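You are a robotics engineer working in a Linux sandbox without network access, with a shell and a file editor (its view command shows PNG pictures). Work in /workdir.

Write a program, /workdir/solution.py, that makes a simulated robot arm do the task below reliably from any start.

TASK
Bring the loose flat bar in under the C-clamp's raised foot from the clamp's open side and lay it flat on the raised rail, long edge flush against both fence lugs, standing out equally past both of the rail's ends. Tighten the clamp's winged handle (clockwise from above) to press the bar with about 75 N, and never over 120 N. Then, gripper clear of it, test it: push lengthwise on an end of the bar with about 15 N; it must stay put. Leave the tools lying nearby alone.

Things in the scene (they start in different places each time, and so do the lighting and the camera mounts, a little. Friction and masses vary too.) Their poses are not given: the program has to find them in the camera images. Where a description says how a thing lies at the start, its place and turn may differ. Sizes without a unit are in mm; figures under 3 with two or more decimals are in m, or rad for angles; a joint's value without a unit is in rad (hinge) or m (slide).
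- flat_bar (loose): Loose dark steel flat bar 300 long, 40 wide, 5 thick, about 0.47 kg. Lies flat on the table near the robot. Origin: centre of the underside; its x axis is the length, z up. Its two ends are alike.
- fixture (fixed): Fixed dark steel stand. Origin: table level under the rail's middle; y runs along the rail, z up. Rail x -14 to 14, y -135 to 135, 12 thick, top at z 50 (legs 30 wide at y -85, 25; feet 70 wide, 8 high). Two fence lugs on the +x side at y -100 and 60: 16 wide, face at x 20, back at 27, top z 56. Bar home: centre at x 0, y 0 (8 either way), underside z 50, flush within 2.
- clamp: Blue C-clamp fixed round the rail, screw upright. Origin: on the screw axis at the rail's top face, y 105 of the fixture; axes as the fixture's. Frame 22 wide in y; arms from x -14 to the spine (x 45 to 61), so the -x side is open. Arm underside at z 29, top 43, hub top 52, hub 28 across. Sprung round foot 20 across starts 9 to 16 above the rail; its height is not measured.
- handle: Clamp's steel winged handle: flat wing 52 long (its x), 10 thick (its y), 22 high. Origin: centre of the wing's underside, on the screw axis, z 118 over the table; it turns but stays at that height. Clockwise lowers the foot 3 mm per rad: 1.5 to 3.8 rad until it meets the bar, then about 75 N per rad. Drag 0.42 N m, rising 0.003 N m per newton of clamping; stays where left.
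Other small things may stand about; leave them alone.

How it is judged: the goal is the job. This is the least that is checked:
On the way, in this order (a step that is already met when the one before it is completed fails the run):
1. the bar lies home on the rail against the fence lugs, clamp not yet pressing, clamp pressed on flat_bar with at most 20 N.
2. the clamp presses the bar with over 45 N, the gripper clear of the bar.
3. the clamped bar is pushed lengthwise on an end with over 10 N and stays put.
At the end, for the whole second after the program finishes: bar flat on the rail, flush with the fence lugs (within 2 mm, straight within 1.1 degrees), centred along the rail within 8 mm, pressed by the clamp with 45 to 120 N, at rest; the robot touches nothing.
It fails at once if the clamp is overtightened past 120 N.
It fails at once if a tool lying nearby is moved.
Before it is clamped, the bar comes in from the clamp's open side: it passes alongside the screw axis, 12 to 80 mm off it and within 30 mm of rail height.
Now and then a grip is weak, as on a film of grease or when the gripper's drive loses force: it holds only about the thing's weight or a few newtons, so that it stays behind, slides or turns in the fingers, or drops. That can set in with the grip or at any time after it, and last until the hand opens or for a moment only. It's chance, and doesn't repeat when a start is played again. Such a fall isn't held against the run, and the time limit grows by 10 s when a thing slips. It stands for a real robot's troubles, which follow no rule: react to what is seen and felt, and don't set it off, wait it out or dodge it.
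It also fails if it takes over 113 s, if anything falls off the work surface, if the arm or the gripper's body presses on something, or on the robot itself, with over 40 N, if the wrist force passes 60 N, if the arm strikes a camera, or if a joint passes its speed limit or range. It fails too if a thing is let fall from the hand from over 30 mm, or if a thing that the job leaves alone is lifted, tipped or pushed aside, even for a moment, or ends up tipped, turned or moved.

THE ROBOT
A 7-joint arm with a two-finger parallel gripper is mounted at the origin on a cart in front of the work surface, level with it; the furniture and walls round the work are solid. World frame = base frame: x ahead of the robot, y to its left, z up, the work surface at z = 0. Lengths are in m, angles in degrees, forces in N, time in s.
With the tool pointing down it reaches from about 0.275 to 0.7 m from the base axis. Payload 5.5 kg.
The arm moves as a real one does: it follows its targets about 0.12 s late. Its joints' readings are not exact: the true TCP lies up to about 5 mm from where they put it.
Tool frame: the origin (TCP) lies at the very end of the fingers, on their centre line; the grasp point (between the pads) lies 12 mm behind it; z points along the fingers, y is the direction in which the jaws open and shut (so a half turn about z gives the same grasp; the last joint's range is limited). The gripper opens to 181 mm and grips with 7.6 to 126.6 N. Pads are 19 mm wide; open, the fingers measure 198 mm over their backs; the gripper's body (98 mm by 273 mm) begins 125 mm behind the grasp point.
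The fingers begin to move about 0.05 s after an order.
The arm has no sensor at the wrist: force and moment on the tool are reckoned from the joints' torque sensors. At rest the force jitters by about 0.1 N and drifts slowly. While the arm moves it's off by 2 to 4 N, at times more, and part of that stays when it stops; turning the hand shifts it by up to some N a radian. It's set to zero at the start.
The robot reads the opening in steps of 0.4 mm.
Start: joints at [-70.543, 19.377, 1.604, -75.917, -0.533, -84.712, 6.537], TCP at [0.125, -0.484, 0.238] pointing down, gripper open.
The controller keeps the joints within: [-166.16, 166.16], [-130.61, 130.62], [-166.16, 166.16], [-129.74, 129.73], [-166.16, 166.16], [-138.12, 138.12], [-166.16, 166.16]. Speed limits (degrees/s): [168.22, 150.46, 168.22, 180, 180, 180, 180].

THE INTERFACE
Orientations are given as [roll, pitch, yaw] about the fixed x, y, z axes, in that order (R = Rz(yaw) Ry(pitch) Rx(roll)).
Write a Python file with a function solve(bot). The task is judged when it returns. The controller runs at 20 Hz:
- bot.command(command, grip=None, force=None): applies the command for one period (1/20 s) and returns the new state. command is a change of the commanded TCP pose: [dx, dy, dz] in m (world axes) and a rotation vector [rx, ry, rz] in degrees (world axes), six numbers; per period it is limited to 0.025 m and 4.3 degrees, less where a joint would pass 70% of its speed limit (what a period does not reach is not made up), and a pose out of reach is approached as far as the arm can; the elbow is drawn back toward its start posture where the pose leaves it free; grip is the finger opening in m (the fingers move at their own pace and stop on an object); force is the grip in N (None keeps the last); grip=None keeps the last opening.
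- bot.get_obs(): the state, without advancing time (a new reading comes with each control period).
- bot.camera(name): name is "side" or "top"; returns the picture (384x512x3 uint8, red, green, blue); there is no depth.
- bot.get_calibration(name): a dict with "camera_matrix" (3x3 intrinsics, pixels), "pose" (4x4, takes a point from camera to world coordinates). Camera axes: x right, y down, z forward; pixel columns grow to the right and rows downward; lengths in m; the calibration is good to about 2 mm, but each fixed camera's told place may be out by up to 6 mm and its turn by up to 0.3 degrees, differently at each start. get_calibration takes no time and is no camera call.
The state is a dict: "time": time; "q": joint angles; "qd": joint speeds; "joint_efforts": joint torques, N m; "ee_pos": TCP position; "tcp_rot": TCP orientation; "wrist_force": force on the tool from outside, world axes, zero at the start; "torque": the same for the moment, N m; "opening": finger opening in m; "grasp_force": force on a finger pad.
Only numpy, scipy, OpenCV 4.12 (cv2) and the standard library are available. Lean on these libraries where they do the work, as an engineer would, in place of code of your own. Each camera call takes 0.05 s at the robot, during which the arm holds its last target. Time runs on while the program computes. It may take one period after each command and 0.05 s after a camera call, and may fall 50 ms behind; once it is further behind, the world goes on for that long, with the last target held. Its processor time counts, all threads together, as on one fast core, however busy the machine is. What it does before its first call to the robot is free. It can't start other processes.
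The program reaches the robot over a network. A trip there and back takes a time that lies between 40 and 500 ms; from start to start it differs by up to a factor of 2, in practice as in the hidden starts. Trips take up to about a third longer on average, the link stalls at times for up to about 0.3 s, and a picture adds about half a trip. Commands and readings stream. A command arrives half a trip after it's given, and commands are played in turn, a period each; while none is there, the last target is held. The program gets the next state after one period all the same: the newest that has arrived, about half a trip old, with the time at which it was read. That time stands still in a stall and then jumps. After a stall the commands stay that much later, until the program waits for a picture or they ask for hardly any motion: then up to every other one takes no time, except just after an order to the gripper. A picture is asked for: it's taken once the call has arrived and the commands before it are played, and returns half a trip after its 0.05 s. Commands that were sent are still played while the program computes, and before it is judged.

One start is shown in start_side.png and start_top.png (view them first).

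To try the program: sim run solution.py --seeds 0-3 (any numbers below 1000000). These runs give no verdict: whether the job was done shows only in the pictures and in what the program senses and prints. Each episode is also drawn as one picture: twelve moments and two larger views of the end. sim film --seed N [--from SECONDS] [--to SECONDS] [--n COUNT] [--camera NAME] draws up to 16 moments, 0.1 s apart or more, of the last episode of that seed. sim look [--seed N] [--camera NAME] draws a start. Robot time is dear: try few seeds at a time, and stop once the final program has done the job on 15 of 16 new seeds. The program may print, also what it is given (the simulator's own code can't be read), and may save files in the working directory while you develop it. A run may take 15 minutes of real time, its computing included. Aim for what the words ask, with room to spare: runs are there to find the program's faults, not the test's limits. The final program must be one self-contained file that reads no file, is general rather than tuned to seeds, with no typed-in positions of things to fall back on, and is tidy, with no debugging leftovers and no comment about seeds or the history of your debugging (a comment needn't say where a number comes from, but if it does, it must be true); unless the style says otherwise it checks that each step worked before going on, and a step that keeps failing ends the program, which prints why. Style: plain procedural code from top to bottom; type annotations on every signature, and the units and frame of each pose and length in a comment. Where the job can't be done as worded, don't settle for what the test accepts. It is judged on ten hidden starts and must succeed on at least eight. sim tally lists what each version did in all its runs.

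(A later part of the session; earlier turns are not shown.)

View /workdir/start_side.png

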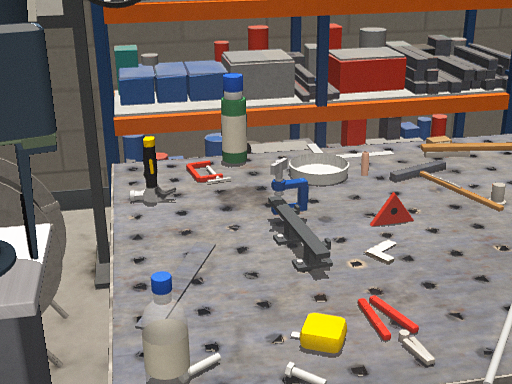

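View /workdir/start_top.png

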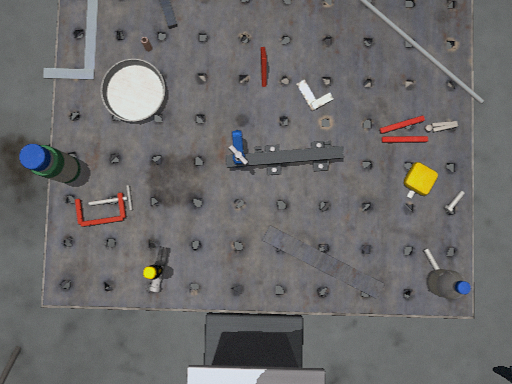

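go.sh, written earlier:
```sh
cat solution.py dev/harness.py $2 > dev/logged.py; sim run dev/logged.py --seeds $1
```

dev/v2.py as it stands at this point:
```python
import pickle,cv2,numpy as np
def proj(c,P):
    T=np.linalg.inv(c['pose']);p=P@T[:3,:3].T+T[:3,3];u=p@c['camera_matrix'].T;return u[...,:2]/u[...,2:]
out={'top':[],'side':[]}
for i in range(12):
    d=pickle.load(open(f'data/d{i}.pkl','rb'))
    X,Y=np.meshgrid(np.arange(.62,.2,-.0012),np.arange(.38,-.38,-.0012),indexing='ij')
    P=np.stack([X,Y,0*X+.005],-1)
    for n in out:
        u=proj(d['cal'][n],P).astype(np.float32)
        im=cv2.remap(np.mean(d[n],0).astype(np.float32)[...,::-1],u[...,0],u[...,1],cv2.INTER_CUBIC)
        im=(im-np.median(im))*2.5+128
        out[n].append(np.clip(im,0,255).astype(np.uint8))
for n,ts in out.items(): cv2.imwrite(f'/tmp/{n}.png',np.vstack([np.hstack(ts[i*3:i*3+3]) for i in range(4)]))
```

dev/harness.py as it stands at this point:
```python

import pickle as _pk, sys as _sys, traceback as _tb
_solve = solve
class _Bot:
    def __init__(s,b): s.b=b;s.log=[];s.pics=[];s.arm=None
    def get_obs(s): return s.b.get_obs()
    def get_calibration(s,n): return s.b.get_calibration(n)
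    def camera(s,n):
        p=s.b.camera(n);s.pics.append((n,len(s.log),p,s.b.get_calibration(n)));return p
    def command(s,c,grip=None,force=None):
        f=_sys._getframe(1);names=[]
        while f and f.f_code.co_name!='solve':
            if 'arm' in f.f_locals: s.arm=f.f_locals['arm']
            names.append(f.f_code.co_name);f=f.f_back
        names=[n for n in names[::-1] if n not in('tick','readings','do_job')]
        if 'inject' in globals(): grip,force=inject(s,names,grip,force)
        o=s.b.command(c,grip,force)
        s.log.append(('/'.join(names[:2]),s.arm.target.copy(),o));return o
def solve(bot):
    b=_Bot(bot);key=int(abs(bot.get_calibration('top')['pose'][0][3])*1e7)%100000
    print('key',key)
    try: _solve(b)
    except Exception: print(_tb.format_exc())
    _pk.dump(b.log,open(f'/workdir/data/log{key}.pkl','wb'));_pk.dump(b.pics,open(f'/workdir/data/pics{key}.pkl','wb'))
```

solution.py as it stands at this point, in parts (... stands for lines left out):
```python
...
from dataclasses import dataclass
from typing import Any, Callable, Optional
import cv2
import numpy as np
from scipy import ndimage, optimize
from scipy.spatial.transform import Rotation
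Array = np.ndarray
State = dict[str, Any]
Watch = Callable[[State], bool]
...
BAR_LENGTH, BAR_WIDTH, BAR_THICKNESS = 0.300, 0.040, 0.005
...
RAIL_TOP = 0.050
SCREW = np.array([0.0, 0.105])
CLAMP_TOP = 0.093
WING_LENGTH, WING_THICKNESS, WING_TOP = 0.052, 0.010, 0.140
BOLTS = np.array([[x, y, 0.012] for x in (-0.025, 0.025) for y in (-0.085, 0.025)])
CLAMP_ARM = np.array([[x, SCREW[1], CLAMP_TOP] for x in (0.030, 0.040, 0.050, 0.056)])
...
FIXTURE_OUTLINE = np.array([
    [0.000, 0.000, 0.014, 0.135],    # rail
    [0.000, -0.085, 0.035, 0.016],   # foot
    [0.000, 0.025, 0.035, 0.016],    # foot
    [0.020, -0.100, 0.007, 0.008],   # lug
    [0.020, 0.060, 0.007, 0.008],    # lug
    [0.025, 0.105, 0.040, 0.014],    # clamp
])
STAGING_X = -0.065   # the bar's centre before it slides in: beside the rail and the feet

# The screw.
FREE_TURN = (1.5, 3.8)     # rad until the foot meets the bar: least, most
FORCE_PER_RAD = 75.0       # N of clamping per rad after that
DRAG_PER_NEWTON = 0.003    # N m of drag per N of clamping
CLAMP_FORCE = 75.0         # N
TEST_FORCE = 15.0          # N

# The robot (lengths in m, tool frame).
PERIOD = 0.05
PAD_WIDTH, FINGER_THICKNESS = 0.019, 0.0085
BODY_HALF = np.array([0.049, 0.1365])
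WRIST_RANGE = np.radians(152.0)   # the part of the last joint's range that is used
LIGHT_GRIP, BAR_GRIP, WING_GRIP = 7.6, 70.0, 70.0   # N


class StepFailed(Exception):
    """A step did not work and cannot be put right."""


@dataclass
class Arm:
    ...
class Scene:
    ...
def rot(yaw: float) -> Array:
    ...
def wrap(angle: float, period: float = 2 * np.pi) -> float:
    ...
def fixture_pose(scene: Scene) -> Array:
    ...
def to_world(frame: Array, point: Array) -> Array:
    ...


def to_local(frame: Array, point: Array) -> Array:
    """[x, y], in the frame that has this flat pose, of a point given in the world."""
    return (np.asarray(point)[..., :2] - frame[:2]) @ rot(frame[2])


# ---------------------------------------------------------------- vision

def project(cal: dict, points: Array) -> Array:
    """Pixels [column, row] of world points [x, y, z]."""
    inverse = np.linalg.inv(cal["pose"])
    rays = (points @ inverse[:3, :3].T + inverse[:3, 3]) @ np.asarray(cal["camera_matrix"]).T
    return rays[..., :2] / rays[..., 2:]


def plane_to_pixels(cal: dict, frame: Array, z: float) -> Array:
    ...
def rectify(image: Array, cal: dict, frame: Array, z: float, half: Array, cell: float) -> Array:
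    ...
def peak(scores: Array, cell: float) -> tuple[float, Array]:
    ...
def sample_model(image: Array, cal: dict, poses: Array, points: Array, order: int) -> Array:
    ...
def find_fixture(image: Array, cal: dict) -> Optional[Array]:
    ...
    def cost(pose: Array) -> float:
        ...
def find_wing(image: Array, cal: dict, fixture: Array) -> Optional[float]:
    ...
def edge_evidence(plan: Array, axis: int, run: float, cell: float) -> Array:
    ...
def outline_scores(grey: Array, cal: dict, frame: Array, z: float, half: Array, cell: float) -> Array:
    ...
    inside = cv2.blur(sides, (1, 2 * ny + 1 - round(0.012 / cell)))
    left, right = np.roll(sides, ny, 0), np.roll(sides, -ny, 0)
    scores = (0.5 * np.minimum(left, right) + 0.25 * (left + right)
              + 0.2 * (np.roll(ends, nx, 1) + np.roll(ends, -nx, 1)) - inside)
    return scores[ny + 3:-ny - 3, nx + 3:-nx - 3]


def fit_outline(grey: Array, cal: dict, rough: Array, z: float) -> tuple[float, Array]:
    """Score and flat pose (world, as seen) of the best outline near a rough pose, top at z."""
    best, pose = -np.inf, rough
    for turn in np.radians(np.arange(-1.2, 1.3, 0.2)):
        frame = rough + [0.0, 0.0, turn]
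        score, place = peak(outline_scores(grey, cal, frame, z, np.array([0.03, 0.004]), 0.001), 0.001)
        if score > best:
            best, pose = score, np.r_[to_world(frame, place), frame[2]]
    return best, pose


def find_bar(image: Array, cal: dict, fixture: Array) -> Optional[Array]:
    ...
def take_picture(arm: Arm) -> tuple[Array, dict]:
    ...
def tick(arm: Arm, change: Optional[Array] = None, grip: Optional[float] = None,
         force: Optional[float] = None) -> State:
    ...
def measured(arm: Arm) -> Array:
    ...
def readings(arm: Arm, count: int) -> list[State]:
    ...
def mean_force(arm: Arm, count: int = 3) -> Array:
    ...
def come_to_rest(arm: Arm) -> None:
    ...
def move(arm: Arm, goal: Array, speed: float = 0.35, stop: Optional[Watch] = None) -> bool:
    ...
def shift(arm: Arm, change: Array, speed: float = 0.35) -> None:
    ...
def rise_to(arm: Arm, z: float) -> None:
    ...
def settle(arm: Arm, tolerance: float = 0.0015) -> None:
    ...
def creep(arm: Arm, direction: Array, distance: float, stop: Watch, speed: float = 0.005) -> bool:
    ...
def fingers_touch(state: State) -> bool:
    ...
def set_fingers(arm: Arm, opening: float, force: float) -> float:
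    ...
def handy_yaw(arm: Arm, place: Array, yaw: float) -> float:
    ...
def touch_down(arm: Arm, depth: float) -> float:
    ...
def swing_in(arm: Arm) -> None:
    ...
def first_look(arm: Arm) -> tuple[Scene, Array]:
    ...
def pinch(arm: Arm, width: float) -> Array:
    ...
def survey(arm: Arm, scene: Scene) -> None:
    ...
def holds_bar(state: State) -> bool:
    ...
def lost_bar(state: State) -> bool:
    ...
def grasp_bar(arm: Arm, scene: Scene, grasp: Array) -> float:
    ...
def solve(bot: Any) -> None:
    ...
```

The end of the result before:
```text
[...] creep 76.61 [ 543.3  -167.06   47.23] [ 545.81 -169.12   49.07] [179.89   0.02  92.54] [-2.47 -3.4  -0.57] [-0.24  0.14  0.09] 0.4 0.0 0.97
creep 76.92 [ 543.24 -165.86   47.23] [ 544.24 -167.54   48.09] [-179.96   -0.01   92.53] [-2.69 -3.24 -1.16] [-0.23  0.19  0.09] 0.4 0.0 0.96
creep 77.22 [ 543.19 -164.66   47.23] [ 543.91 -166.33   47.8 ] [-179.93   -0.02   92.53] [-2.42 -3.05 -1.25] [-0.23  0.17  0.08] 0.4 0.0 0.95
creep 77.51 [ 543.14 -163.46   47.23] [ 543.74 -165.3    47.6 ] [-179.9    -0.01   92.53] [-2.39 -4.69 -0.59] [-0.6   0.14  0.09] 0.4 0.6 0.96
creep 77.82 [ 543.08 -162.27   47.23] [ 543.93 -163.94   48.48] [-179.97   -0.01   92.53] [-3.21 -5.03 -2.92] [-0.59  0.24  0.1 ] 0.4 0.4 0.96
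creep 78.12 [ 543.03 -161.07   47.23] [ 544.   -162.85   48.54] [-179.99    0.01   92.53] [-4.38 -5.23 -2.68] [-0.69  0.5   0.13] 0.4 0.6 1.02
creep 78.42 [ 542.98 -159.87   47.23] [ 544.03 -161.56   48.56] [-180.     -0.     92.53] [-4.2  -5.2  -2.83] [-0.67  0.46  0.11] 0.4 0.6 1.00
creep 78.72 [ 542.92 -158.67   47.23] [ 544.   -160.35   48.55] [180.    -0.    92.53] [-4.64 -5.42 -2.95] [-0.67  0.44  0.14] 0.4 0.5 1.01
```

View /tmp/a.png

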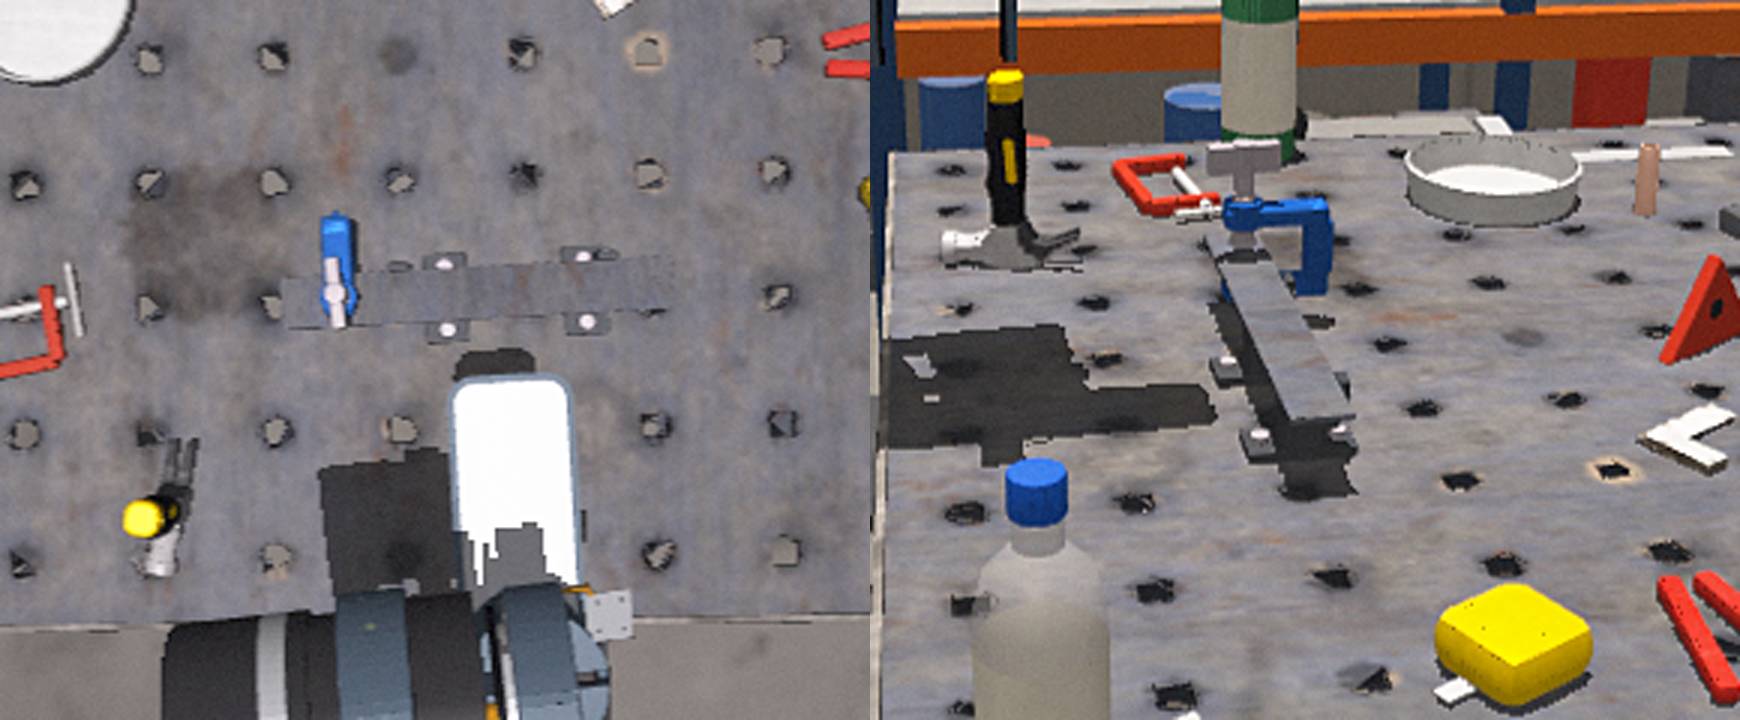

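```bash
cd /workdir; python3 - <<'E'
s=open('solution.py').read()
head=s[:s.index('def fit_outline(')]
head=head.replace('''STAGING_X = -0.065   # the bar's centre before it slides in: beside the rail and the feet
''','''STAGING_X = -0.065   # the bar's centre before it slides in: beside the rail and the feet
SLIDE_GAP = 0.002    # the bar's underside over the rail; the foot leaves it 4 mm at least
''')
head=head.replace('''FORCE_PER_RAD = 75.0       # N of clamping per rad after that
''','''FREE_DRAG = 0.42           # N m until then
FORCE_PER_RAD = 75.0       # N of clamping per rad after that
''')
head=head.replace('''LIGHT_GRIP, BAR_GRIP, WING_GRIP = 7.6, 70.0, 70.0   # N
''','''LIGHT_GRIP, BAR_GRIP, WING_GRIP = 7.6, 45.0, 55.0   # N
BAR_OPENING, WING_OPENING = 0.058, 0.075            # jaws open round the bar, round the wing
CARRY_OFFSET = 0.015              # the bar is carried only if gripped this near its middle
UP = np.array([0.0, 0.0, 1.0])    # world
''')
head=head.replace('''

# ---------------------------------------------------------------- vision
''','''

def fixture_axis(scene: Scene, axis: int) -> Array:
    """The fixture's x (0) or y (1) axis as a unit vector in the world."""
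    return np.r_[rot(scene.seen[2])[:, axis], 0.0]


def footprint(pose: Array, half: Array) -> Array:
    """Points [x, y] covering a rectangle of these half sizes (m), in the frame of its flat pose."""
    x, y = (np.linspace(-size, size, int(size / 0.002) + 2) for size in half)
    return to_world(pose, np.stack(np.meshgrid(x, y), axis=-1).reshape(-1, 2))


def fixture_gap(points: Array) -> float:
    """Least distance in m, seen from above, from points [x, y] (fixture frame) to the fixture."""
    outside = np.abs(points[:, None] - FIXTURE_OUTLINE[:, :2]) - FIXTURE_OUTLINE[:, 2:]
    return float(np.linalg.norm(np.maximum(outside, 0.0), axis=2).min())


def grasp_offset(bar: Array) -> Optional[float]:
    """The place nearest the bar's middle (m along its x) where the hand has room to grip it.

    `bar` is its flat pose on the table, in the fixture frame. The fingers must miss the fixture,
    and the gripper's body, which comes as low as the handle's top, must miss the wing.
    """
    fingers = np.array([PAD_WIDTH / 2, BAR_OPENING / 2 + FINGER_THICKNESS])
    for offset in sorted(np.linspace(-0.148, 0.148, 75), key=abs):
        hand = np.r_[to_world(bar, np.array([offset, 0.0])), bar[2]]
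        body_gap = np.linalg.norm(np.maximum(np.abs(to_local(hand, SCREW)) - BODY_HALF, 0.0))
        if body_gap > WING_LENGTH / 2 + 0.005 and fixture_gap(footprint(hand, fingers)) > 0.003:
            return float(offset)
    return None


def way_is_clear(bar: Array) -> bool:
    """Whether the bar can go straight from a flat pose (fixture frame) to the staging pose."""
    staging = np.array([STAGING_X, 0.0, bar[2] + wrap(np.pi / 2 - bar[2], np.pi)])
    half = np.array([BAR_LENGTH, BAR_WIDTH]) / 2
    return all(fixture_gap(footprint(pose, half)) > 0.006 for pose in np.linspace(bar, staging, 12))


# ---------------------------------------------------------------- vision
''')
tail='''def fit_outline(grey: Array, cal: dict, rough: Array, z: float, half: Array,
                turns: Array) -> tuple[float, Array]:
    """Score and flat pose (world, as seen) of the best outline at height z near a rough pose.

    `half` is the reach of the search along and across the bar (m), `turns` the yaws added (rad).
    """
    best, pose = -np.inf, rough
    for turn in turns:
        frame = rough + [0.0, 0.0, turn]
        score, place = peak(outline_scores(grey, cal, frame, z, half, 0.001), 0.001)
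        if score > best:
            best, pose = score, np.r_[to_world(frame, place), frame[2]]
    return best, pose


def bar_in_fixture(bar: Array, fixture: Array) -> Array:
    """The bar's flat pose in the fixture frame (yaw near a quarter turn), from two world poses."""
    return np.r_[to_local(fixture, bar), np.pi / 2 + wrap(bar[2] - fixture[2] - np.pi / 2, np.pi)]


def find_bar_on_table(image: Array, cal: dict, fixture: Array) -> Optional[Array]:
    """The bar's flat pose (fixture frame) on the table, given the fixture's (world, as seen)."""
    grey = np.log(image.mean(axis=2) + 5)
    cell, half = 0.002, np.array([0.28, 0.28])   # m, a square over the arm's reach
    ticks = np.linspace(-half[0], half[0], 2 * round(half[0] / cell) + 1, dtype=np.float32)
    candidates = []
    for yaw in np.radians(np.arange(0.0, 180.0, 1.0)):
        frame = np.array([0.5, 0.0, yaw])
        scores = outline_scores(grey, cal, frame, BAR_THICKNESS, half, cell).copy()
        ahead = np.float32(np.cos(yaw)) * ticks[None, :] - np.float32(np.sin(yaw)) * ticks[:, None]
        scores[np.abs(ahead) > 0.21] = 0.0   # too near the robot or too far from it
        score, place = peak(scores, cell)
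        candidates.append((score, np.r_[to_world(frame, place), yaw]))
    candidates.sort(key=lambda candidate: -candidate[0])
    fits = [fit_outline(grey, cal, rough, BAR_THICKNESS, np.array([0.03, 0.004]),
                        np.radians(np.arange(-1.0, 1.1, 0.2))) for _, rough in candidates[:12]]
    for score, pose in sorted(fits, key=lambda fit: -fit[0]):
        bar = bar_in_fixture(pose, fixture)
        print("DBG table", round(score, 2), bar.round(4))
        if score > 0.7 and (abs(bar[0]) > 0.025 or abs(bar[1]) > 0.15):   # else it is the rail
            return bar
    return None


def find_bar_on_rail(image: Array, cal: dict, fixture: Array) -> Optional[Array]:
    """The bar's flat pose (fixture frame) on the rail, given the fixture's (world, as seen)."""
    rough = np.r_[to_world(fixture, np.array([-0.006, 0.0])), fixture[2] + np.pi / 2]
    score, pose = fit_outline(np.log(image.mean(axis=2) + 5), cal, rough, RAIL_TOP + BAR_THICKNESS,
                              np.array([0.06, 0.009]), np.radians(np.arange(-5.0, 5.1, 0.25)))
    print("DBG rail", round(score, 2), bar_in_fixture(pose, fixture).round(4))
    return bar_in_fixture(pose, fixture) if score > 0.7 else None


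def take_picture(arm: Arm) -> tuple[Array, dict]:
    """A picture from the top camera, and its calibration."""
    return arm.bot.camera("top").astype(np.float32), arm.bot.get_calibration("top")


# ---------------------------------------------------------------- motion

def tick(arm: Arm, change: Optional[Array] = None, grip: Optional[float] = None,
         force: Optional[float] = None) -> State:
    """One control period; `change` is added to the commanded tool pose."""
    change = np.zeros(4) if change is None else change
    arm.target = arm.target + change
    state = arm.bot.command([*change[:3], 0.0, 0.0, np.degrees(change[3])], grip, force)
    arm.fresh = state["time"] > arm.state["time"]
    arm.state = state
    return state


def measured(arm: Arm) -> Array:
    """The tool pose that the arm reads, its yaw taken nearest to the commanded one."""
    yaw = arm.target[3] + wrap(np.radians(arm.state["tcp_rot"][2]) - arm.target[3])
    return np.r_[arm.state["ee_pos"], yaw]


def readings(arm: Arm, count: int) -> list[State]:
    """Hold still for this many new readings."""
    states = []
    while len(states) < count:
        tick(arm)
        if arm.fresh:
            states.append(arm.state)
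    return states


def mean_force(arm: Arm, count: int = 2) -> Array:
    """Force on the tool (N, world axes), averaged while holding still."""
    return np.mean([state["wrist_force"] for state in readings(arm, count)], axis=0)


def come_to_rest(arm: Arm) -> None:
    """Wait until the commands under way have been played and the tool has stopped."""
    readings(arm, 6)
    for _ in range(15):
        before = measured(arm)
        readings(arm, 2)
        change = measured(arm) - before
        if np.linalg.norm(change[:3]) < 0.0006 and abs(change[3]) < 0.004:
            return


def move(arm: Arm, goal: Array, speed: float = 0.35, stop: Optional[Watch] = None) -> bool:
    """Move in a line to a tool pose at a top speed in m/s; False if `stop` ended it early."""
    change = np.asarray(goal) - arm.target
    distance = np.linalg.norm(change[:3])
    duration = max(1.5 * distance / speed, 1.5 * abs(change[3]) / 1.4, np.sqrt(6 * distance / 1.2))
    phase = np.linspace(0.0, 1.0, int(duration / PERIOD) + 2)
    for share in np.diff(3 * phase ** 2 - 2 * phase ** 3):
        state = tick(arm, share * change)
        if stop is not None and stop(state):
            return False
    return True


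def shift(arm: Arm, change: Array, speed: float = 0.35, stop: Optional[Watch] = None) -> bool:
    """Move the tool by [x, y, z] in world axes; False if `stop` ended it early."""
    return move(arm, arm.target + np.r_[change, 0.0], speed, stop)


def set_height(arm: Arm, z: float) -> None:
    """Move the tool straight up or down to a world height."""
    shift(arm, UP * (z - arm.target[2]))


def settle(arm: Arm) -> None:
    """Stop in free space and make up what the controller clipped from the commands.

    Smaller errors come from joint friction and vanish in the next steady motion.
    """
    for _ in range(4):
        come_to_rest(arm)
        goal = arm.target
        error = goal - measured(arm)
        reading = Rotation.from_euler("xyz", arm.state["tcp_rot"], degrees=True)
        turn = (Rotation.from_euler("xyz", [np.pi, 0.0, goal[3]]) * reading.inv()).as_rotvec(degrees=True)
        if np.abs(error[:3]).max() < 0.0035 and np.abs(turn).max() < 0.8:
            return
        print("DBG trim", error, turn)
        arm.bot.command([0.0, 0.0, 0.0, turn[0], turn[1], 0.0])
        move(arm, goal + error, 0.1)
        arm.target = goal
    raise StepFailed("the arm does not reach the place it was sent to")


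def creep(arm: Arm, direction: Array, marks: list[float], speeds: list[float], stop: Watch) -> bool:
    """Feel along a unit direction (world); True once `stop` says so, False at the last mark.

    The speed (m/s) is interpolated between `marks` (m from here), so the joints keep moving and
    do not stick. Readings come about 0.4 s late: the force of a contact grows with the speed.
    """
    done = 0.0
    while done < marks[-1]:
        step = min(np.interp(done, marks, speeds) * PERIOD, marks[-1] - done + 1e-6) if arm.fresh else 0.0
        done += step
        if stop(tick(arm, np.r_[direction * step, 0.0])):
            return True
    return False


def fingers_touch(state: State) -> bool:
    """Whether something presses on the empty fingers."""
    return state["grasp_force"] > 0.7


def touch_down(arm: Arm, z: float, doubt: float, speed: float) -> float:
    """Lower the empty fingers on a surface within `doubt` m of world height z; its true reading.

    Within that band they move at `speed` m/s. They are left just clear of the surface.
    """
    band = arm.target[2] - z - doubt
    if not creep(arm, -UP, [0.0, 0.005, band - 0.025, band - 0.003, band, band + 2 * doubt + 0.002],
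                 [0.04, 0.12, 0.12, 0.012, speed, speed], fingers_touch):
        raise StepFailed("the fingers found no surface where one should be")
    surface = float(arm.state["ee_pos"][2])
    tick(arm, np.r_[UP * (surface + 0.0008 - arm.target[2]), 0.0])
    if surface > z + doubt + 0.004:
        set_height(arm, surface + 0.02)
        raise StepFailed("the fingers met something above the surface")
    return surface


def set_fingers(arm: Arm, opening: float, force: float) -> float:
    """Order an opening in m and wait until the fingers have it or stop on something."""
    before = arm.state["opening"]
    tick(arm, grip=opening, force=force)
    for count in range(20):
        first, second = (state["opening"] for state in readings(arm, 2))
        started = abs(second - before) > 0.001 or count >= 7
        if abs(second - opening) < 0.002 or (started and abs(second - first) < 0.0003):
            break
    return arm.state["opening"]


def handy_yaw(place: Array, yaw: float, near: float = -np.pi / 2) -> float:
    """Of the tool yaws that give the same grasp at a world place, the usable one nearest `near`."""
    bearing = np.arctan2(place[1], place[0])   # the last joint stands at about bearing - yaw
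    options = [bearing + wrap(yaw - bearing, np.pi) + turn for turn in (-np.pi, 0.0, np.pi)]
    return min((option for option in options if abs(bearing - option) < WRIST_RANGE),
               key=lambda option: abs(option - near))


def tool_pose(scene: Scene, pose: Array, z: float) -> Array:
    """The tool pose (world) for a flat pose in the fixture frame, at world height z."""
    place = to_world(fixture_pose(scene), pose[:2])
    return np.r_[place, z, handy_yaw(place, scene.seen[2] + pose[2])]


def hand_in_fixture(arm: Arm, scene: Scene) -> Array:
    """The measured TCP's [x, y] in the fixture frame."""
    return to_local(fixture_pose(scene), measured(arm))


# ---------------------------------------------------------------- finding things

def first_look(arm: Arm) -> tuple[Scene, Array]:
    """The scene and the bar's flat pose (fixture frame), with the arm still out of view."""
    for _ in range(3):
        image, cal = take_picture(arm)
        fixture = find_fixture(image, cal)
        if fixture is None:
            continue
        wing_yaw, bar = find_wing(image, cal, fixture), find_bar_on_table(image, cal, fixture)
        if wing_yaw is not None and bar is not None:
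            return Scene(fixture, np.zeros(2), RAIL_TOP, wing_yaw), bar
    raise StepFailed("the fixture, its handle and the bar were not all seen")


def pinch(arm: Arm, width: float) -> Array:
    """Close lightly on the wing where it is `width` m wide; world [x, y] of its middle there.

    Off centre, one finger meets it first: the opening tells how far, the force which way.
    """
    wide = arm.state["opening"]
    before = mean_force(arm)
    opening = set_fingers(arm, 0.0, LIGHT_GRIP)
    across = rot(arm.target[3])[:, 1]
    push = (mean_force(arm) - before)[:2] @ across
    middle = measured(arm)[:2] + across * np.sign(push) * max(arm.state["opening"] - width, 0.0) / 2
    set_fingers(arm, wide, LIGHT_GRIP)
    if not width - 0.003 < opening < wide - 0.003:
        raise StepFailed("the handle was not felt between the fingers")
    return middle


def survey(arm: Arm, scene: Scene) -> None:
    """Feel the handle and the rail, to take out the errors of the camera and the joint readings."""
    screw = to_world(scene.seen, SCREW)
    yaw = handy_yaw(screw, scene.wing_yaw, -np.pi / 3)
    tick(arm, grip=0.1, force=LIGHT_GRIP)
    move(arm, np.array([0.42, -0.18, 0.28, (arm.target[3] + yaw) / 2]), 0.5)   # high over the table's corner
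    move(arm, np.r_[screw, WING_TOP + 0.022, yaw], 0.4)
    settle(arm)
    set_height(arm, WING_TOP - 0.014)
    come_to_rest(arm)
    middle = pinch(arm, WING_THICKNESS)
    move(arm, np.r_[middle, arm.target[2], handy_yaw(screw, yaw + np.pi / 2, -np.pi / 3)])
    come_to_rest(arm)
    along = rot(yaw)[:, 0]
    scene.offset = middle + along * ((pinch(arm, WING_LENGTH) - middle) @ along) - screw

    set_height(arm, WING_TOP + 0.018)
    move(arm, tool_pose(scene, np.array([0.0, -0.01, np.pi / 2]), WING_TOP + 0.01))
    tick(arm, grip=0.006)
    settle(arm)
    scene.rail_z = touch_down(arm, RAIL_TOP, 0.005, 0.003)
    set_height(arm, RAIL_TOP + 0.03)
    print("DBG", scene)


def look_at_rail(arm: Arm, scene: Scene) -> Optional[Array]:
    """Draw the hand back; the bar's flat pose (fixture frame) if it is seen on the rail."""
    set_height(arm, max(arm.target[2], 0.10))
    move(arm, np.array([max(0.33, scene.seen[0] - 0.27), 0.0, 0.2, np.radians(-135.0)]), 0.45)
    readings(arm, 3)
    return find_bar_on_rail(*take_picture(arm), scene.seen)


def look_for_bar(arm: Arm, scene: Scene) -> tuple[Array, bool]:
    """Clear the view and find a lost bar: its flat pose (fixture frame), and if on the rail."""
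    set_height(arm, max(arm.target[2], 0.16))
    for place in ([0.33, -0.25], [0.15, -0.40]):   # world, toward where the arm started
        move(arm, np.r_[place, 0.30, -np.pi / 2], 0.5)
        readings(arm, 3)
        image, cal = take_picture(arm)
        for on_rail, find in ((True, find_bar_on_rail), (False, find_bar_on_table)):
            bar = find(image, cal, scene.seen)
            if bar is not None:
                move(arm, np.array([0.42, -0.15, 0.24, -np.pi / 2]), 0.5)
                return bar, on_rail
    raise StepFailed("the bar was lost and is not seen lying on the table or the rail")


# ---------------------------------------------------------------- placing the bar

def grip_failed(state: State) -> bool:
    """Whether the bar has left the fingers, has turned between them or is only weakly held."""
    return abs(state["opening"] - BAR_WIDTH) > 0.004 or state["grasp_force"] < 0.4 * BAR_GRIP


def close_on_bar(arm: Arm) -> bool:
    """Grip the bar, once more if the first grip is not firm; whether it is held."""
    for _ in range(2):
        set_fingers(arm, 0.0, BAR_GRIP)
        if not grip_failed(readings(arm, 1)[0]):
            return True
        set_fingers(arm, BAR_OPENING, BAR_GRIP)
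    return False


def grasp_on_table(arm: Arm, scene: Scene, bar: Array, offset: float) -> Optional[tuple[float, float]]:
    """Grip the bar (flat pose, fixture frame) `offset` m from its middle; None if that fails.

    Returns the world height read on the table and the TCP's height over the bar's underside, in m.
    """
    hand = np.r_[to_world(bar, np.array([offset, 0.0])), bar[2]]
    tick(arm, grip=BAR_OPENING, force=LIGHT_GRIP)
    move(arm, tool_pose(scene, hand, max(arm.target[2], RAIL_TOP + 0.03)))
    set_height(arm, RAIL_TOP + 0.03)
    settle(arm)
    table_z = touch_down(arm, scene.rail_z - RAIL_TOP, 0.002, 0.002)
    readings(arm, 6)
    if not close_on_bar(arm):
        return None
    print("DBG grasp", offset, table_z, arm.state["ee_pos"][2] - table_z)
    return table_z, max(arm.state["ee_pos"][2] - table_z, 0.0)


def put_down(arm: Arm, z: float) -> None:
    """Lower the bar, if it is still in the hand, until the TCP is at world height z; let go."""
    if arm.state["opening"] > BAR_WIDTH - 0.006:
        shift(arm, UP * (z - arm.target[2]), 0.1, lambda state: state["opening"] < BAR_WIDTH - 0.006)
        come_to_rest(arm)
    set_fingers(arm, BAR_OPENING, BAR_GRIP)


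def drag_clear(arm: Arm, scene: Scene, bar: Array, offset: float) -> Optional[Array]:
    """Slide the bar away from the fixture until it can be gripped in the middle.

    Takes and returns its flat pose in the fixture frame; None if the grip failed.
    """
    for pull in np.arange(0.02, 0.2, 0.01):
        room = grasp_offset(bar - [pull - 0.01, 0.0, 0.0])
        if room is not None and abs(room) <= CARRY_OFFSET:
            break
    if grasp_on_table(arm, scene, bar, offset) is None:
        return None
    low = arm.target[2] + 0.002
    shift(arm, UP * 0.004)
    held = shift(arm, -pull * fixture_axis(scene, 0), 0.08, grip_failed)
    put_down(arm, low)
    set_height(arm, RAIL_TOP + 0.03)
    return bar - [pull, 0.0, 0.0] if held else None


def slide_in(arm: Arm, scene: Scene) -> bool:
    """From the staging pose, slide the held bar under the foot to just short of the lugs."""
    inward = fixture_axis(scene, 0)
    before = mean_force(arm)

    def trouble(state: State) -> bool:
        return grip_failed(state) or (before - state["wrist_force"]) @ inward > 8.0

    # The bar's centre in x of the fixture: slow where its edge passes the rail's and the foot's.
    places = np.array([STAGING_X, -0.055, -0.040, -0.036, -0.027, -0.022, -0.008, -0.004])
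    speeds = [0.012, 0.025, 0.020, 0.007, 0.007, 0.025, 0.025, 0.008]
    return not creep(arm, inward, list(places - STAGING_X), speeds, trouble)


def carry_to_rail(arm: Arm, scene: Scene, bar: Array, offset: float) -> bool:
    """Take the bar from the table (flat pose, fixture frame) and lay it on the rail.

    False if it slipped or was blocked on the way; the hand is then open and the bar not placed.
    """
    heights = grasp_on_table(arm, scene, bar, offset)
    if heights is None:
        return False
    table_z, grip_height = heights
    lying_z = scene.rail_z + grip_height
    pull = next((pull for pull in np.arange(0.0, 0.2, 0.01) if way_is_clear(bar - [pull, 0.0, 0.0])), 0.0)
    staging = tool_pose(scene, np.array([STAGING_X, offset, np.pi / 2]), lying_z + SLIDE_GAP)
    staging[3] = arm.target[3] + wrap(np.pi / 2 - bar[2], np.pi)
    held = (shift(arm, UP * 0.012, 0.06, grip_failed)
            and shift(arm, -pull * fixture_axis(scene, 0), 0.15, grip_failed)
            and move(arm, staging, 0.2, grip_failed))
    if held:
        settle(arm)
        held = not grip_failed(arm.state) and slide_in(arm, scene)
        if held:
            before = arm.state["wrist_force"][2]
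            creep(arm, -UP, [0.0, 0.005], [0.004, 0.003],
                  lambda state: state["ee_pos"][2] < lying_z + 0.0004 or state["wrist_force"][2] > before + 6.0)
            set_height(arm, lying_z)
            held = hand_in_fixture(arm, scene)[0] > -0.008 and abs(arm.state["opening"] - BAR_WIDTH) < 0.004
            if held:
                return True
        if arm.state["opening"] > BAR_WIDTH - 0.006 and hand_in_fixture(arm, scene)[0] < -0.010:
            move(arm, staging, 0.1)
        else:
            set_fingers(arm, BAR_OPENING, BAR_GRIP)
            return False
    put_down(arm, table_z + grip_height + 0.002)
    return False


def push_to_lugs(arm: Arm, scene: Scene) -> bool:
    """With the fingers round the bar on the rail, let go and push it to the lugs with one finger.

    It is pushed between the lugs, so it squares itself. True if it stops where the lugs are.
    """
    inward = fixture_axis(scene, 0)
    play = 0.004   # m from each finger to the bar
    set_fingers(arm, BAR_WIDTH + 2 * play, BAR_GRIP)
    set_height(arm, scene.rail_z - 0.002)
    way = max(play - to_local(fixture_pose(scene), arm.target)[0], 0.003)
    stopped = creep(arm, inward, [0.0, way - 0.002, way + 0.007], [0.008, 0.004, 0.003],
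                    lambda state: state["grasp_force"] > 2.5)
    error = hand_in_fixture(arm, scene)[0] - (arm.state["opening"] - BAR_WIDTH) / 2
    print("DBG lugs", stopped, error)
    tick(arm, np.r_[-play * inward, 0.0], grip=BAR_OPENING)
    readings(arm, 3)
    return stopped and abs(error) < 0.003


def centre_on_rail(arm: Arm, scene: Scene, bar: Array) -> bool:
    """Grip the bar where it lies on the rail (flat pose, fixture frame) and slide it to the middle."""
    grip_y = float(np.clip(bar[1], -0.06, 0.025))   # between the lugs
    grip_x = bar[0] + (grip_y - bar[1]) / np.tan(bar[2])
    tick(arm, grip=BAR_OPENING, force=LIGHT_GRIP)
    move(arm, tool_pose(scene, np.array([min(grip_x, -0.002), grip_y, bar[2]]), RAIL_TOP + 0.04))
    settle(arm)
    shift(arm, UP * (scene.rail_z - 0.001 - arm.target[2]), 0.08)
    come_to_rest(arm)
    if not close_on_bar(arm):
        return False
    goal = tool_pose(scene, np.array([-0.004, grip_y - bar[1], np.pi / 2]), arm.target[2] + 0.0005)
    move(arm, goal, 0.03, grip_failed)
    come_to_rest(arm)
    return True


def place_bar(arm: Arm, scene: Scene, bar: Optional[Array]) -> float:
    """Bring the bar home from a flat pose (fixture frame); its centre's y there as seen, in m."""
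    on_rail = False
    for _ in range(6):
        if bar is None:
            print("The bar is not where it should be: looking for it.")
            bar, on_rail = look_for_bar(arm, scene)
        if on_rail:
            laid = centre_on_rail(arm, scene, bar)
        else:
            offset = grasp_offset(bar)
            if offset is None:
                raise StepFailed("the bar lies where the hand has no room to grip it")
            if abs(offset) > CARRY_OFFSET:
                bar = drag_clear(arm, scene, bar, offset)
                continue
            laid = carry_to_rail(arm, scene, bar, offset)
        flush = laid and push_to_lugs(arm, scene)
        bar, on_rail = (look_at_rail(arm, scene) if laid else None), True
        if bar is not None and flush and abs(bar[1]) < 0.0045 and abs(bar[0]) < 0.0035:
            return float(bar[1])
    raise StepFailed("the bar could not be brought home on the rail")


# ---------------------------------------------------------------- tightening the clamp

def wrist_terms(yaw: Array) -> Array:
    """The terms in the tool's yaw that describe the moment reading's own error."""
    return np.stack([np.ones_like(yaw), np.cos(yaw), np.sin(yaw)], axis=-1)


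def turn_freely(arm: Arm, yaw: float, idle: list[Array]) -> Array:
    """Turn the open hand round the wing to a world yaw; weights of `wrist_terms` in N m.

    Each reading of [yaw, moment about z] on the way is added to `idle`, and all are fitted.
    """
    def note(state: State) -> bool:
        if arm.fresh and not fingers_touch(state):
            idle.append(np.array([measured(arm)[3], state["torque"][2]]))
        return False

    move(arm, np.r_[arm.target[:3], yaw], stop=note)
    for _ in range(8):
        note(tick(arm))
    yaws, moments = np.transpose(idle)
    return np.linalg.lstsq(wrist_terms(yaws), moments, rcond=None)[0]


def contact_turn(drags: list[Array]) -> float:
    """The handle's turn (rad) at which the foot met the bar, from readings of [turn, drag in N m].

    The drag is level up to there and then rises at a known rate. Until it has risen, the answer
    lies at or beyond the latest reading.
    """
    turns, drag = np.transpose(drags + [np.array([0.0, FREE_DRAG])] * 10)
    contacts = np.arange(FREE_TURN[0] - 0.1, FREE_TURN[1] + 0.1, 0.01)
    level = drag - DRAG_PER_NEWTON * FORCE_PER_RAD * np.maximum(turns - contacts[:, None], 0.0)
    return float(contacts[level.var(axis=1).argmin()])


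def wing_lag(opening: float) -> float:
    """The angle (rad) by which the wing lags the jaws when it has pried them to this opening (m)."""
    reach = np.hypot(opening, PAD_WIDTH)
    return max(float(np.arccos(WING_THICKNESS / reach) - np.arctan2(PAD_WIDTH, opening)), 0.0)


def turn_stroke(arm: Arm, turned: float, last_yaw: float, error: Array, drags: list[Array]) -> float:
    """Turn the gripped wing clockwise until tight, the tool is at `last_yaw` or the grip gives.

    `turned` is the handle's turn so far (rad), and the new one is returned. `error` holds the
    weights of `wrist_terms`; readings of [turn, drag] are added to `drags`.
    """
    origin = arm.target[3] + turned   # the handle's turn is this less the tool's yaw
    speed, waited = 0.0, 0
    while waited < 9 and wing_lag(arm.state["opening"]) < 0.15:
        goal = min(contact_turn(drags) + CLAMP_FORCE / FORCE_PER_RAD, origin - last_yaw)
        left = goal - (origin - arm.target[3])
        speed = min(speed + 0.2, 0.8, 0.15 + 1.3 * left) if left > 0.01 else 0.0   # rad/s
        waited += arm.fresh and speed == 0.0
        state = tick(arm, np.array([0.0, 0.0, 0.0, -speed * PERIOD * arm.fresh]))
        yaw = measured(arm)[3]
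        driving = state["qd"][6] > 3.0 and origin - yaw > turned + 0.1
        if arm.fresh and driving and wing_lag(state["opening"]) < 0.08:
            drags.append(np.array([origin - yaw, state["torque"][2] - wrist_terms(yaw) @ error]))
    if waited < 9:
        print("The wing slipped in the fingers: gripping it again.")
        come_to_rest(arm)
    return origin - measured(arm)[3] - wing_lag(arm.state["opening"])


def tighten(arm: Arm, scene: Scene) -> float:
    """Turn the handle until the foot presses with CLAMP_FORCE; the force reckoned, in N."""
    screw = to_world(fixture_pose(scene), SCREW)
    bearing = np.arctan2(screw[1], screw[0])
    first_yaw, last_yaw = bearing + WRIST_RANGE, bearing - WRIST_RANGE   # the wrist's clockwise run
    tick(arm, grip=WING_OPENING, force=WING_GRIP)
    move(arm, np.r_[screw, WING_TOP + 0.022, last_yaw], 0.4)
    settle(arm)
    set_height(arm, WING_TOP - 0.016 + scene.rail_z - RAIL_TOP)
    idle, drags, turned = [], [], 0.0
    for _ in range(7):
        wing_yaw = scene.wing_yaw - turned
        yaw = first_yaw - (first_yaw - wing_yaw) % np.pi
        still_to_turn = FREE_TURN[1] + CLAMP_FORCE / FORCE_PER_RAD - turned
        if drags and yaw - np.pi - last_yaw > still_to_turn:
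            yaw -= np.pi
        error = turn_freely(arm, yaw, idle)
        if abs(set_fingers(arm, 0.0, WING_GRIP) - WING_THICKNESS) < 0.0025:
            turned = turn_stroke(arm, turned, last_yaw, error, drags)
        loaded = arm.state["torque"][2]
        set_fingers(arm, WING_OPENING, WING_GRIP)
        force = FORCE_PER_RAD * (turned - contact_turn(drags))
        print("DBG stroke", turned, force, "static", (loaded - arm.state["torque"][2] - 0.42) / 0.003)
        if force > CLAMP_FORCE - 10.0:
            DBG.append(np.array(drags))
            turns, drag = np.transpose(drags)
            felt = (drag[turns > turned - 0.25].mean() - FREE_DRAG) / DRAG_PER_NEWTON
            print("DBG felt", felt, drag[turns < 1.4].mean())
            if felt < 0.4 * CLAMP_FORCE:
                raise StepFailed("the handle's drag did not rise: the foot is not pressing on the bar")
            return force
    raise StepFailed("the handle could not be turned far enough")


# ---------------------------------------------------------------- testing the hold

def push_test(arm: Arm, scene: Scene, bar_y: float) -> tuple[float, float]:
    """Push on the end of the bar whose centre is at `bar_y` (m, fixture frame).

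    Returns the force held (N) and how far the fingers gave way under it (m).
    """
    along = fixture_axis(scene, 1)
    start = np.array([0.0, bar_y - BAR_LENGTH / 2 - PAD_WIDTH / 2 - 0.009, np.pi / 2])
    set_height(arm, WING_TOP + 0.018)
    move(arm, tool_pose(scene, start, WING_TOP + 0.01))
    tick(arm, grip=0.006, force=BAR_GRIP)
    shift(arm, UP * (scene.rail_z - 0.0015 - arm.target[2]), 0.2)
    settle(arm)
    before = mean_force(arm, 3)
    if not creep(arm, along, [0.0, 0.004, 0.007, 0.018], [0.008, 0.006, 0.0025, 0.0025], fingers_touch):
        raise StepFailed("the bar's end was not felt, or it gave way at a touch")
    touched = hand_in_fixture(arm, scene)[1]
    print("DBG end", touched + 0.1595)
    held, given = [], 0.0
    for _ in range(140):
        force = (before - arm.state["wrist_force"]) @ along
        given = hand_in_fixture(arm, scene)[1] - touched
        if arm.fresh and force > TEST_FORCE - 2.0:
            held.append(force)
        if len(held) >= 16 or given > 0.0015:
            break
        speed = np.clip(0.00015 * (TEST_FORCE - force), -0.002, 0.002) * arm.fresh   # m/s
        tick(arm, np.r_[along * speed * PERIOD, 0.0])
    shift(arm, -0.012 * along, 0.05)
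    set_height(arm, WING_TOP)
    come_to_rest(arm)
    if given > 0.0015:
        raise StepFailed("the bar moved in the push test")
    if len(held) < 16:
        raise StepFailed("the push test did not reach its force")
    return float(np.mean(held)), float(given)


def solve(bot: Any) -> None:
    """Do the job, or stop at the step that fails and say why."""
    cv2.setNumThreads(1)
    state = bot.get_obs()
    arm = Arm(bot, state, np.r_[state["ee_pos"], np.radians(state["tcp_rot"][2])])
    try:
        scene, bar = first_look(arm)
        survey(arm, scene)
        bar_y = place_bar(arm, scene, bar)
        print(f"The bar is against the lugs, {1000 * bar_y:+.1f} mm from the rail's middle.")
        print(f"The clamp presses with about {tighten(arm, scene):.0f} N.")
        force, given = push_test(arm, scene, bar_y)
        print(f"The bar stayed put under {force:.1f} N (the fingers gave {1000 * given:.1f} mm).")
    except StepFailed as reason:
        print(f"Stopped: {reason}.")
DBG = []
'''
open('solution.py','w').write(head+tail)
E
sed -i "s/_pk.dump(b.log,/_pk.dump(globals().get('DBG'),open(f'\/workdir\/data\/dbg{key}.pkl','wb'));_pk.dump(b.log,/; s/names\[:2\]/names[:1] if names[0]!='place_bar' else names[1:2]/" dev/harness.py
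cat > dev/offline.py <<'E'
import sys,pickle,glob,time,numpy as np
sys.path.insert(0,'.');import solution as S
for i in range(12):
    d=pickle.load(open(f'data/d{i}.pkl','rb'));img=d['top'][0].astype(np.float32);cal=d['cal']['top']
    f=S.find_fixture(img,cal);S.find_bar_on_rail(img,cal,f);b=S.find_bar_on_table(img,cal,f);t=time.process_time()
    print(i,S.grasp_offset(b),next(p for p in np.arange(0,.2,.01) if S.way_is_clear(b-[p,0,0])),round(time.process_time()-t,3),np.degrees(S.find_wing(img,cal,f)))
E
python3 dev/offline.py
```

```text
DBG rail 0.55 [1.2000e-03 9.9000e-03 1.5533e+00]
DBG table 0.99 [-0.2109  0.0779  2.0925]
0 0.0 0.0 0.004 96.00000000000001
DBG rail 0.69 [-0.008  -0.021   1.5708]
DBG table 1.07 [-0.2443  0.0737  1.9215]
1 0.0 0.0 0.003 36.0
DBG rail 0.4 [-0.0019  0.0143  1.6319]
DBG table 1.26 [-0.0301  0.2428  1.4577]
2 0.0 0.02 0.005 85.5
DBG rail 0.46 [-1.200e-03 -6.050e-02  1.501e+00]
DBG table 0.95 [-0.0906 -0.0087  1.5302]
3 0.0 0.0 0.003 6.000000000000001
DBG rail 0.63 [-0.003  -0.011   1.5708]
DBG table 1.13 [-0.1555  0.043   1.7109]
4 -0.027999999999999997 0.0 0.003 87.0
DBG rail 0.54 [ 0.0039 -0.0257  1.6057]
DBG table 1.16 [-0.1239 -0.1304  1.3614]
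5 0.0 0.0 0.003 165.0
DBG rail 0.7 [-0.0073 -0.058   1.5664]
DBG table 0.93 [-0.1136 -0.0281  1.6231]
6 0.0 0.0 0.003 31.5
DBG rail 0.61 [ 0.0032 -0.0397  1.6013]
DBG table 1.12 [-0.1682 -0.1063  1.2808]
7 0.0 0.0 0.003 85.5
DBG rail 0.64 [-8.0000e-04 -3.6000e-02  1.5752e+00]
DBG table 1.14 [-0.2142 -0.1639  0.8168]
8 0.0 0.0 0.003 16.5
DBG rail 0.6 [ 0.0037 -0.0408  1.5882]
DBG table 1.05 [-0.1181  0.0492  1.3625]
9 -0.003999999999999976 0.0 0.003 7.499999999999999
DBG rail 0.64 [ 0.0027 -0.0122  1.5446]
DBG table 0.83 [-0.1914 -0.1652  1.8913]
10 0.0 0.0 0.003 12.000000000000002
DBG rail 0.44 [-0.0068 -0.021   1.4835]
DBG table 1.06 [-0.1148 -0.0415  1.5769]
11 0.0 0.0 0.003 121.5
```

```bash
cd /workdir; sh dev/go.sh 0-2
```

```text
seed 0: ran (68.36 s, 1.13 s of it while the program computed)
  peaks (forces smoothed over 0.04 s; joint_speed as a share of its limit): {'wrist_N': 45.5, 'joint_speed': 0.45}
  printed:
    key 9798
    DBG table 0.99 [-0.2109  0.0779  2.0925]
    DBG Scene(seen=array([ 6.86808155e-01, -6.54060334e-04, -2.45948679e-01]), offset=array([-0.00327217,  0.00449185]), rail_z=0.04912744874018337, wing_yaw=1.6755160819145565)
    DBG grasp 0.0 -0.0006367995353832572 0.001004385295216811
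    DBG lugs True 0.0009579965946335065
    DBG rail 0.8 [-0.0000e+00 -1.0000e-04  1.5621e+00]
    The bar is against the lugs, -0.1 mm from the rail's middle.
    DBG stroke 2.6389078420892815 83.16808815669611 static 108.89589913102284
    DBG felt 94.68522209004425 0.4279159925494334
    The clamp presses with about 83 N.
    DBG end -0.0012033590701354957
    The bar stayed put under 13.4 N (the fingers gave 0.2 mm).
seed 1: ran (68.55 s, 1.2 s of it while the program computed)
  peaks (forces smoothed over 0.04 s; joint_speed as a share of its limit): {'wrist_N': 26.75, 'joint_speed': 0.42}
  printed:
    key 7560
    DBG table 1.07 [-0.2443  0.0737  1.9215]
    DBG Scene(seen=array([0.6808759 , 0.08940594, 0.22871346]), offset=array([ 0.00444354, -0.00265981]), rail_z=0.04912738828601558, wing_yaw=0.6283185307179586)
    DBG grasp 0.0 -0.0006013653038575307 0.0012620844790953156
    DBG lugs True 0.00047908631170097936
    DBG rail 0.87 [-0.0000e+00 -1.0000e-04  1.5621e+00]
    The bar is against the lugs, -0.1 mm from the rail's middle.
    DBG stroke 2.9948514201633625 46.86385651225211 static 28.92468825151497
    DBG stroke 4.164447791543144 80.58358436573567 static 110.01464752297017
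    DBG felt 97.45776729828253 0.3833619593230659
    The clamp presses with about 81 N.
    DBG end -0.002140286466877722
    The bar stayed put under 15.4 N (the fingers gave 0.2 mm).
seed 2: stopped at 21.83 s: the force at the wrist passed 60 N (21.83 s, 1.06 s of it while the program computed)
  peaks (forces smoothed over 0.04 s; joint_speed as a share of its limit): {'wrist_N': 64.16, 'joint_speed': 0.41}
  printed:
    key 70279
    DBG table 1.26 [-0.0301  0.2428  1.4577]
    DBG Scene(seen=array([ 0.5262383 , -0.12541145, -0.2045264 ]), offset=array([-0.00279715,  0.00190059]), rail_z=0.049216537059617066, wing_yaw=1.4922565104551517)
seed 0 drawn, picture: /workdir/pics/film_17_0.png
seed 1 drawn, picture: /workdir/pics/film_17_1.png
seed 2 drawn, picture: /workdir/pics/film_17_2.png
3 run
```

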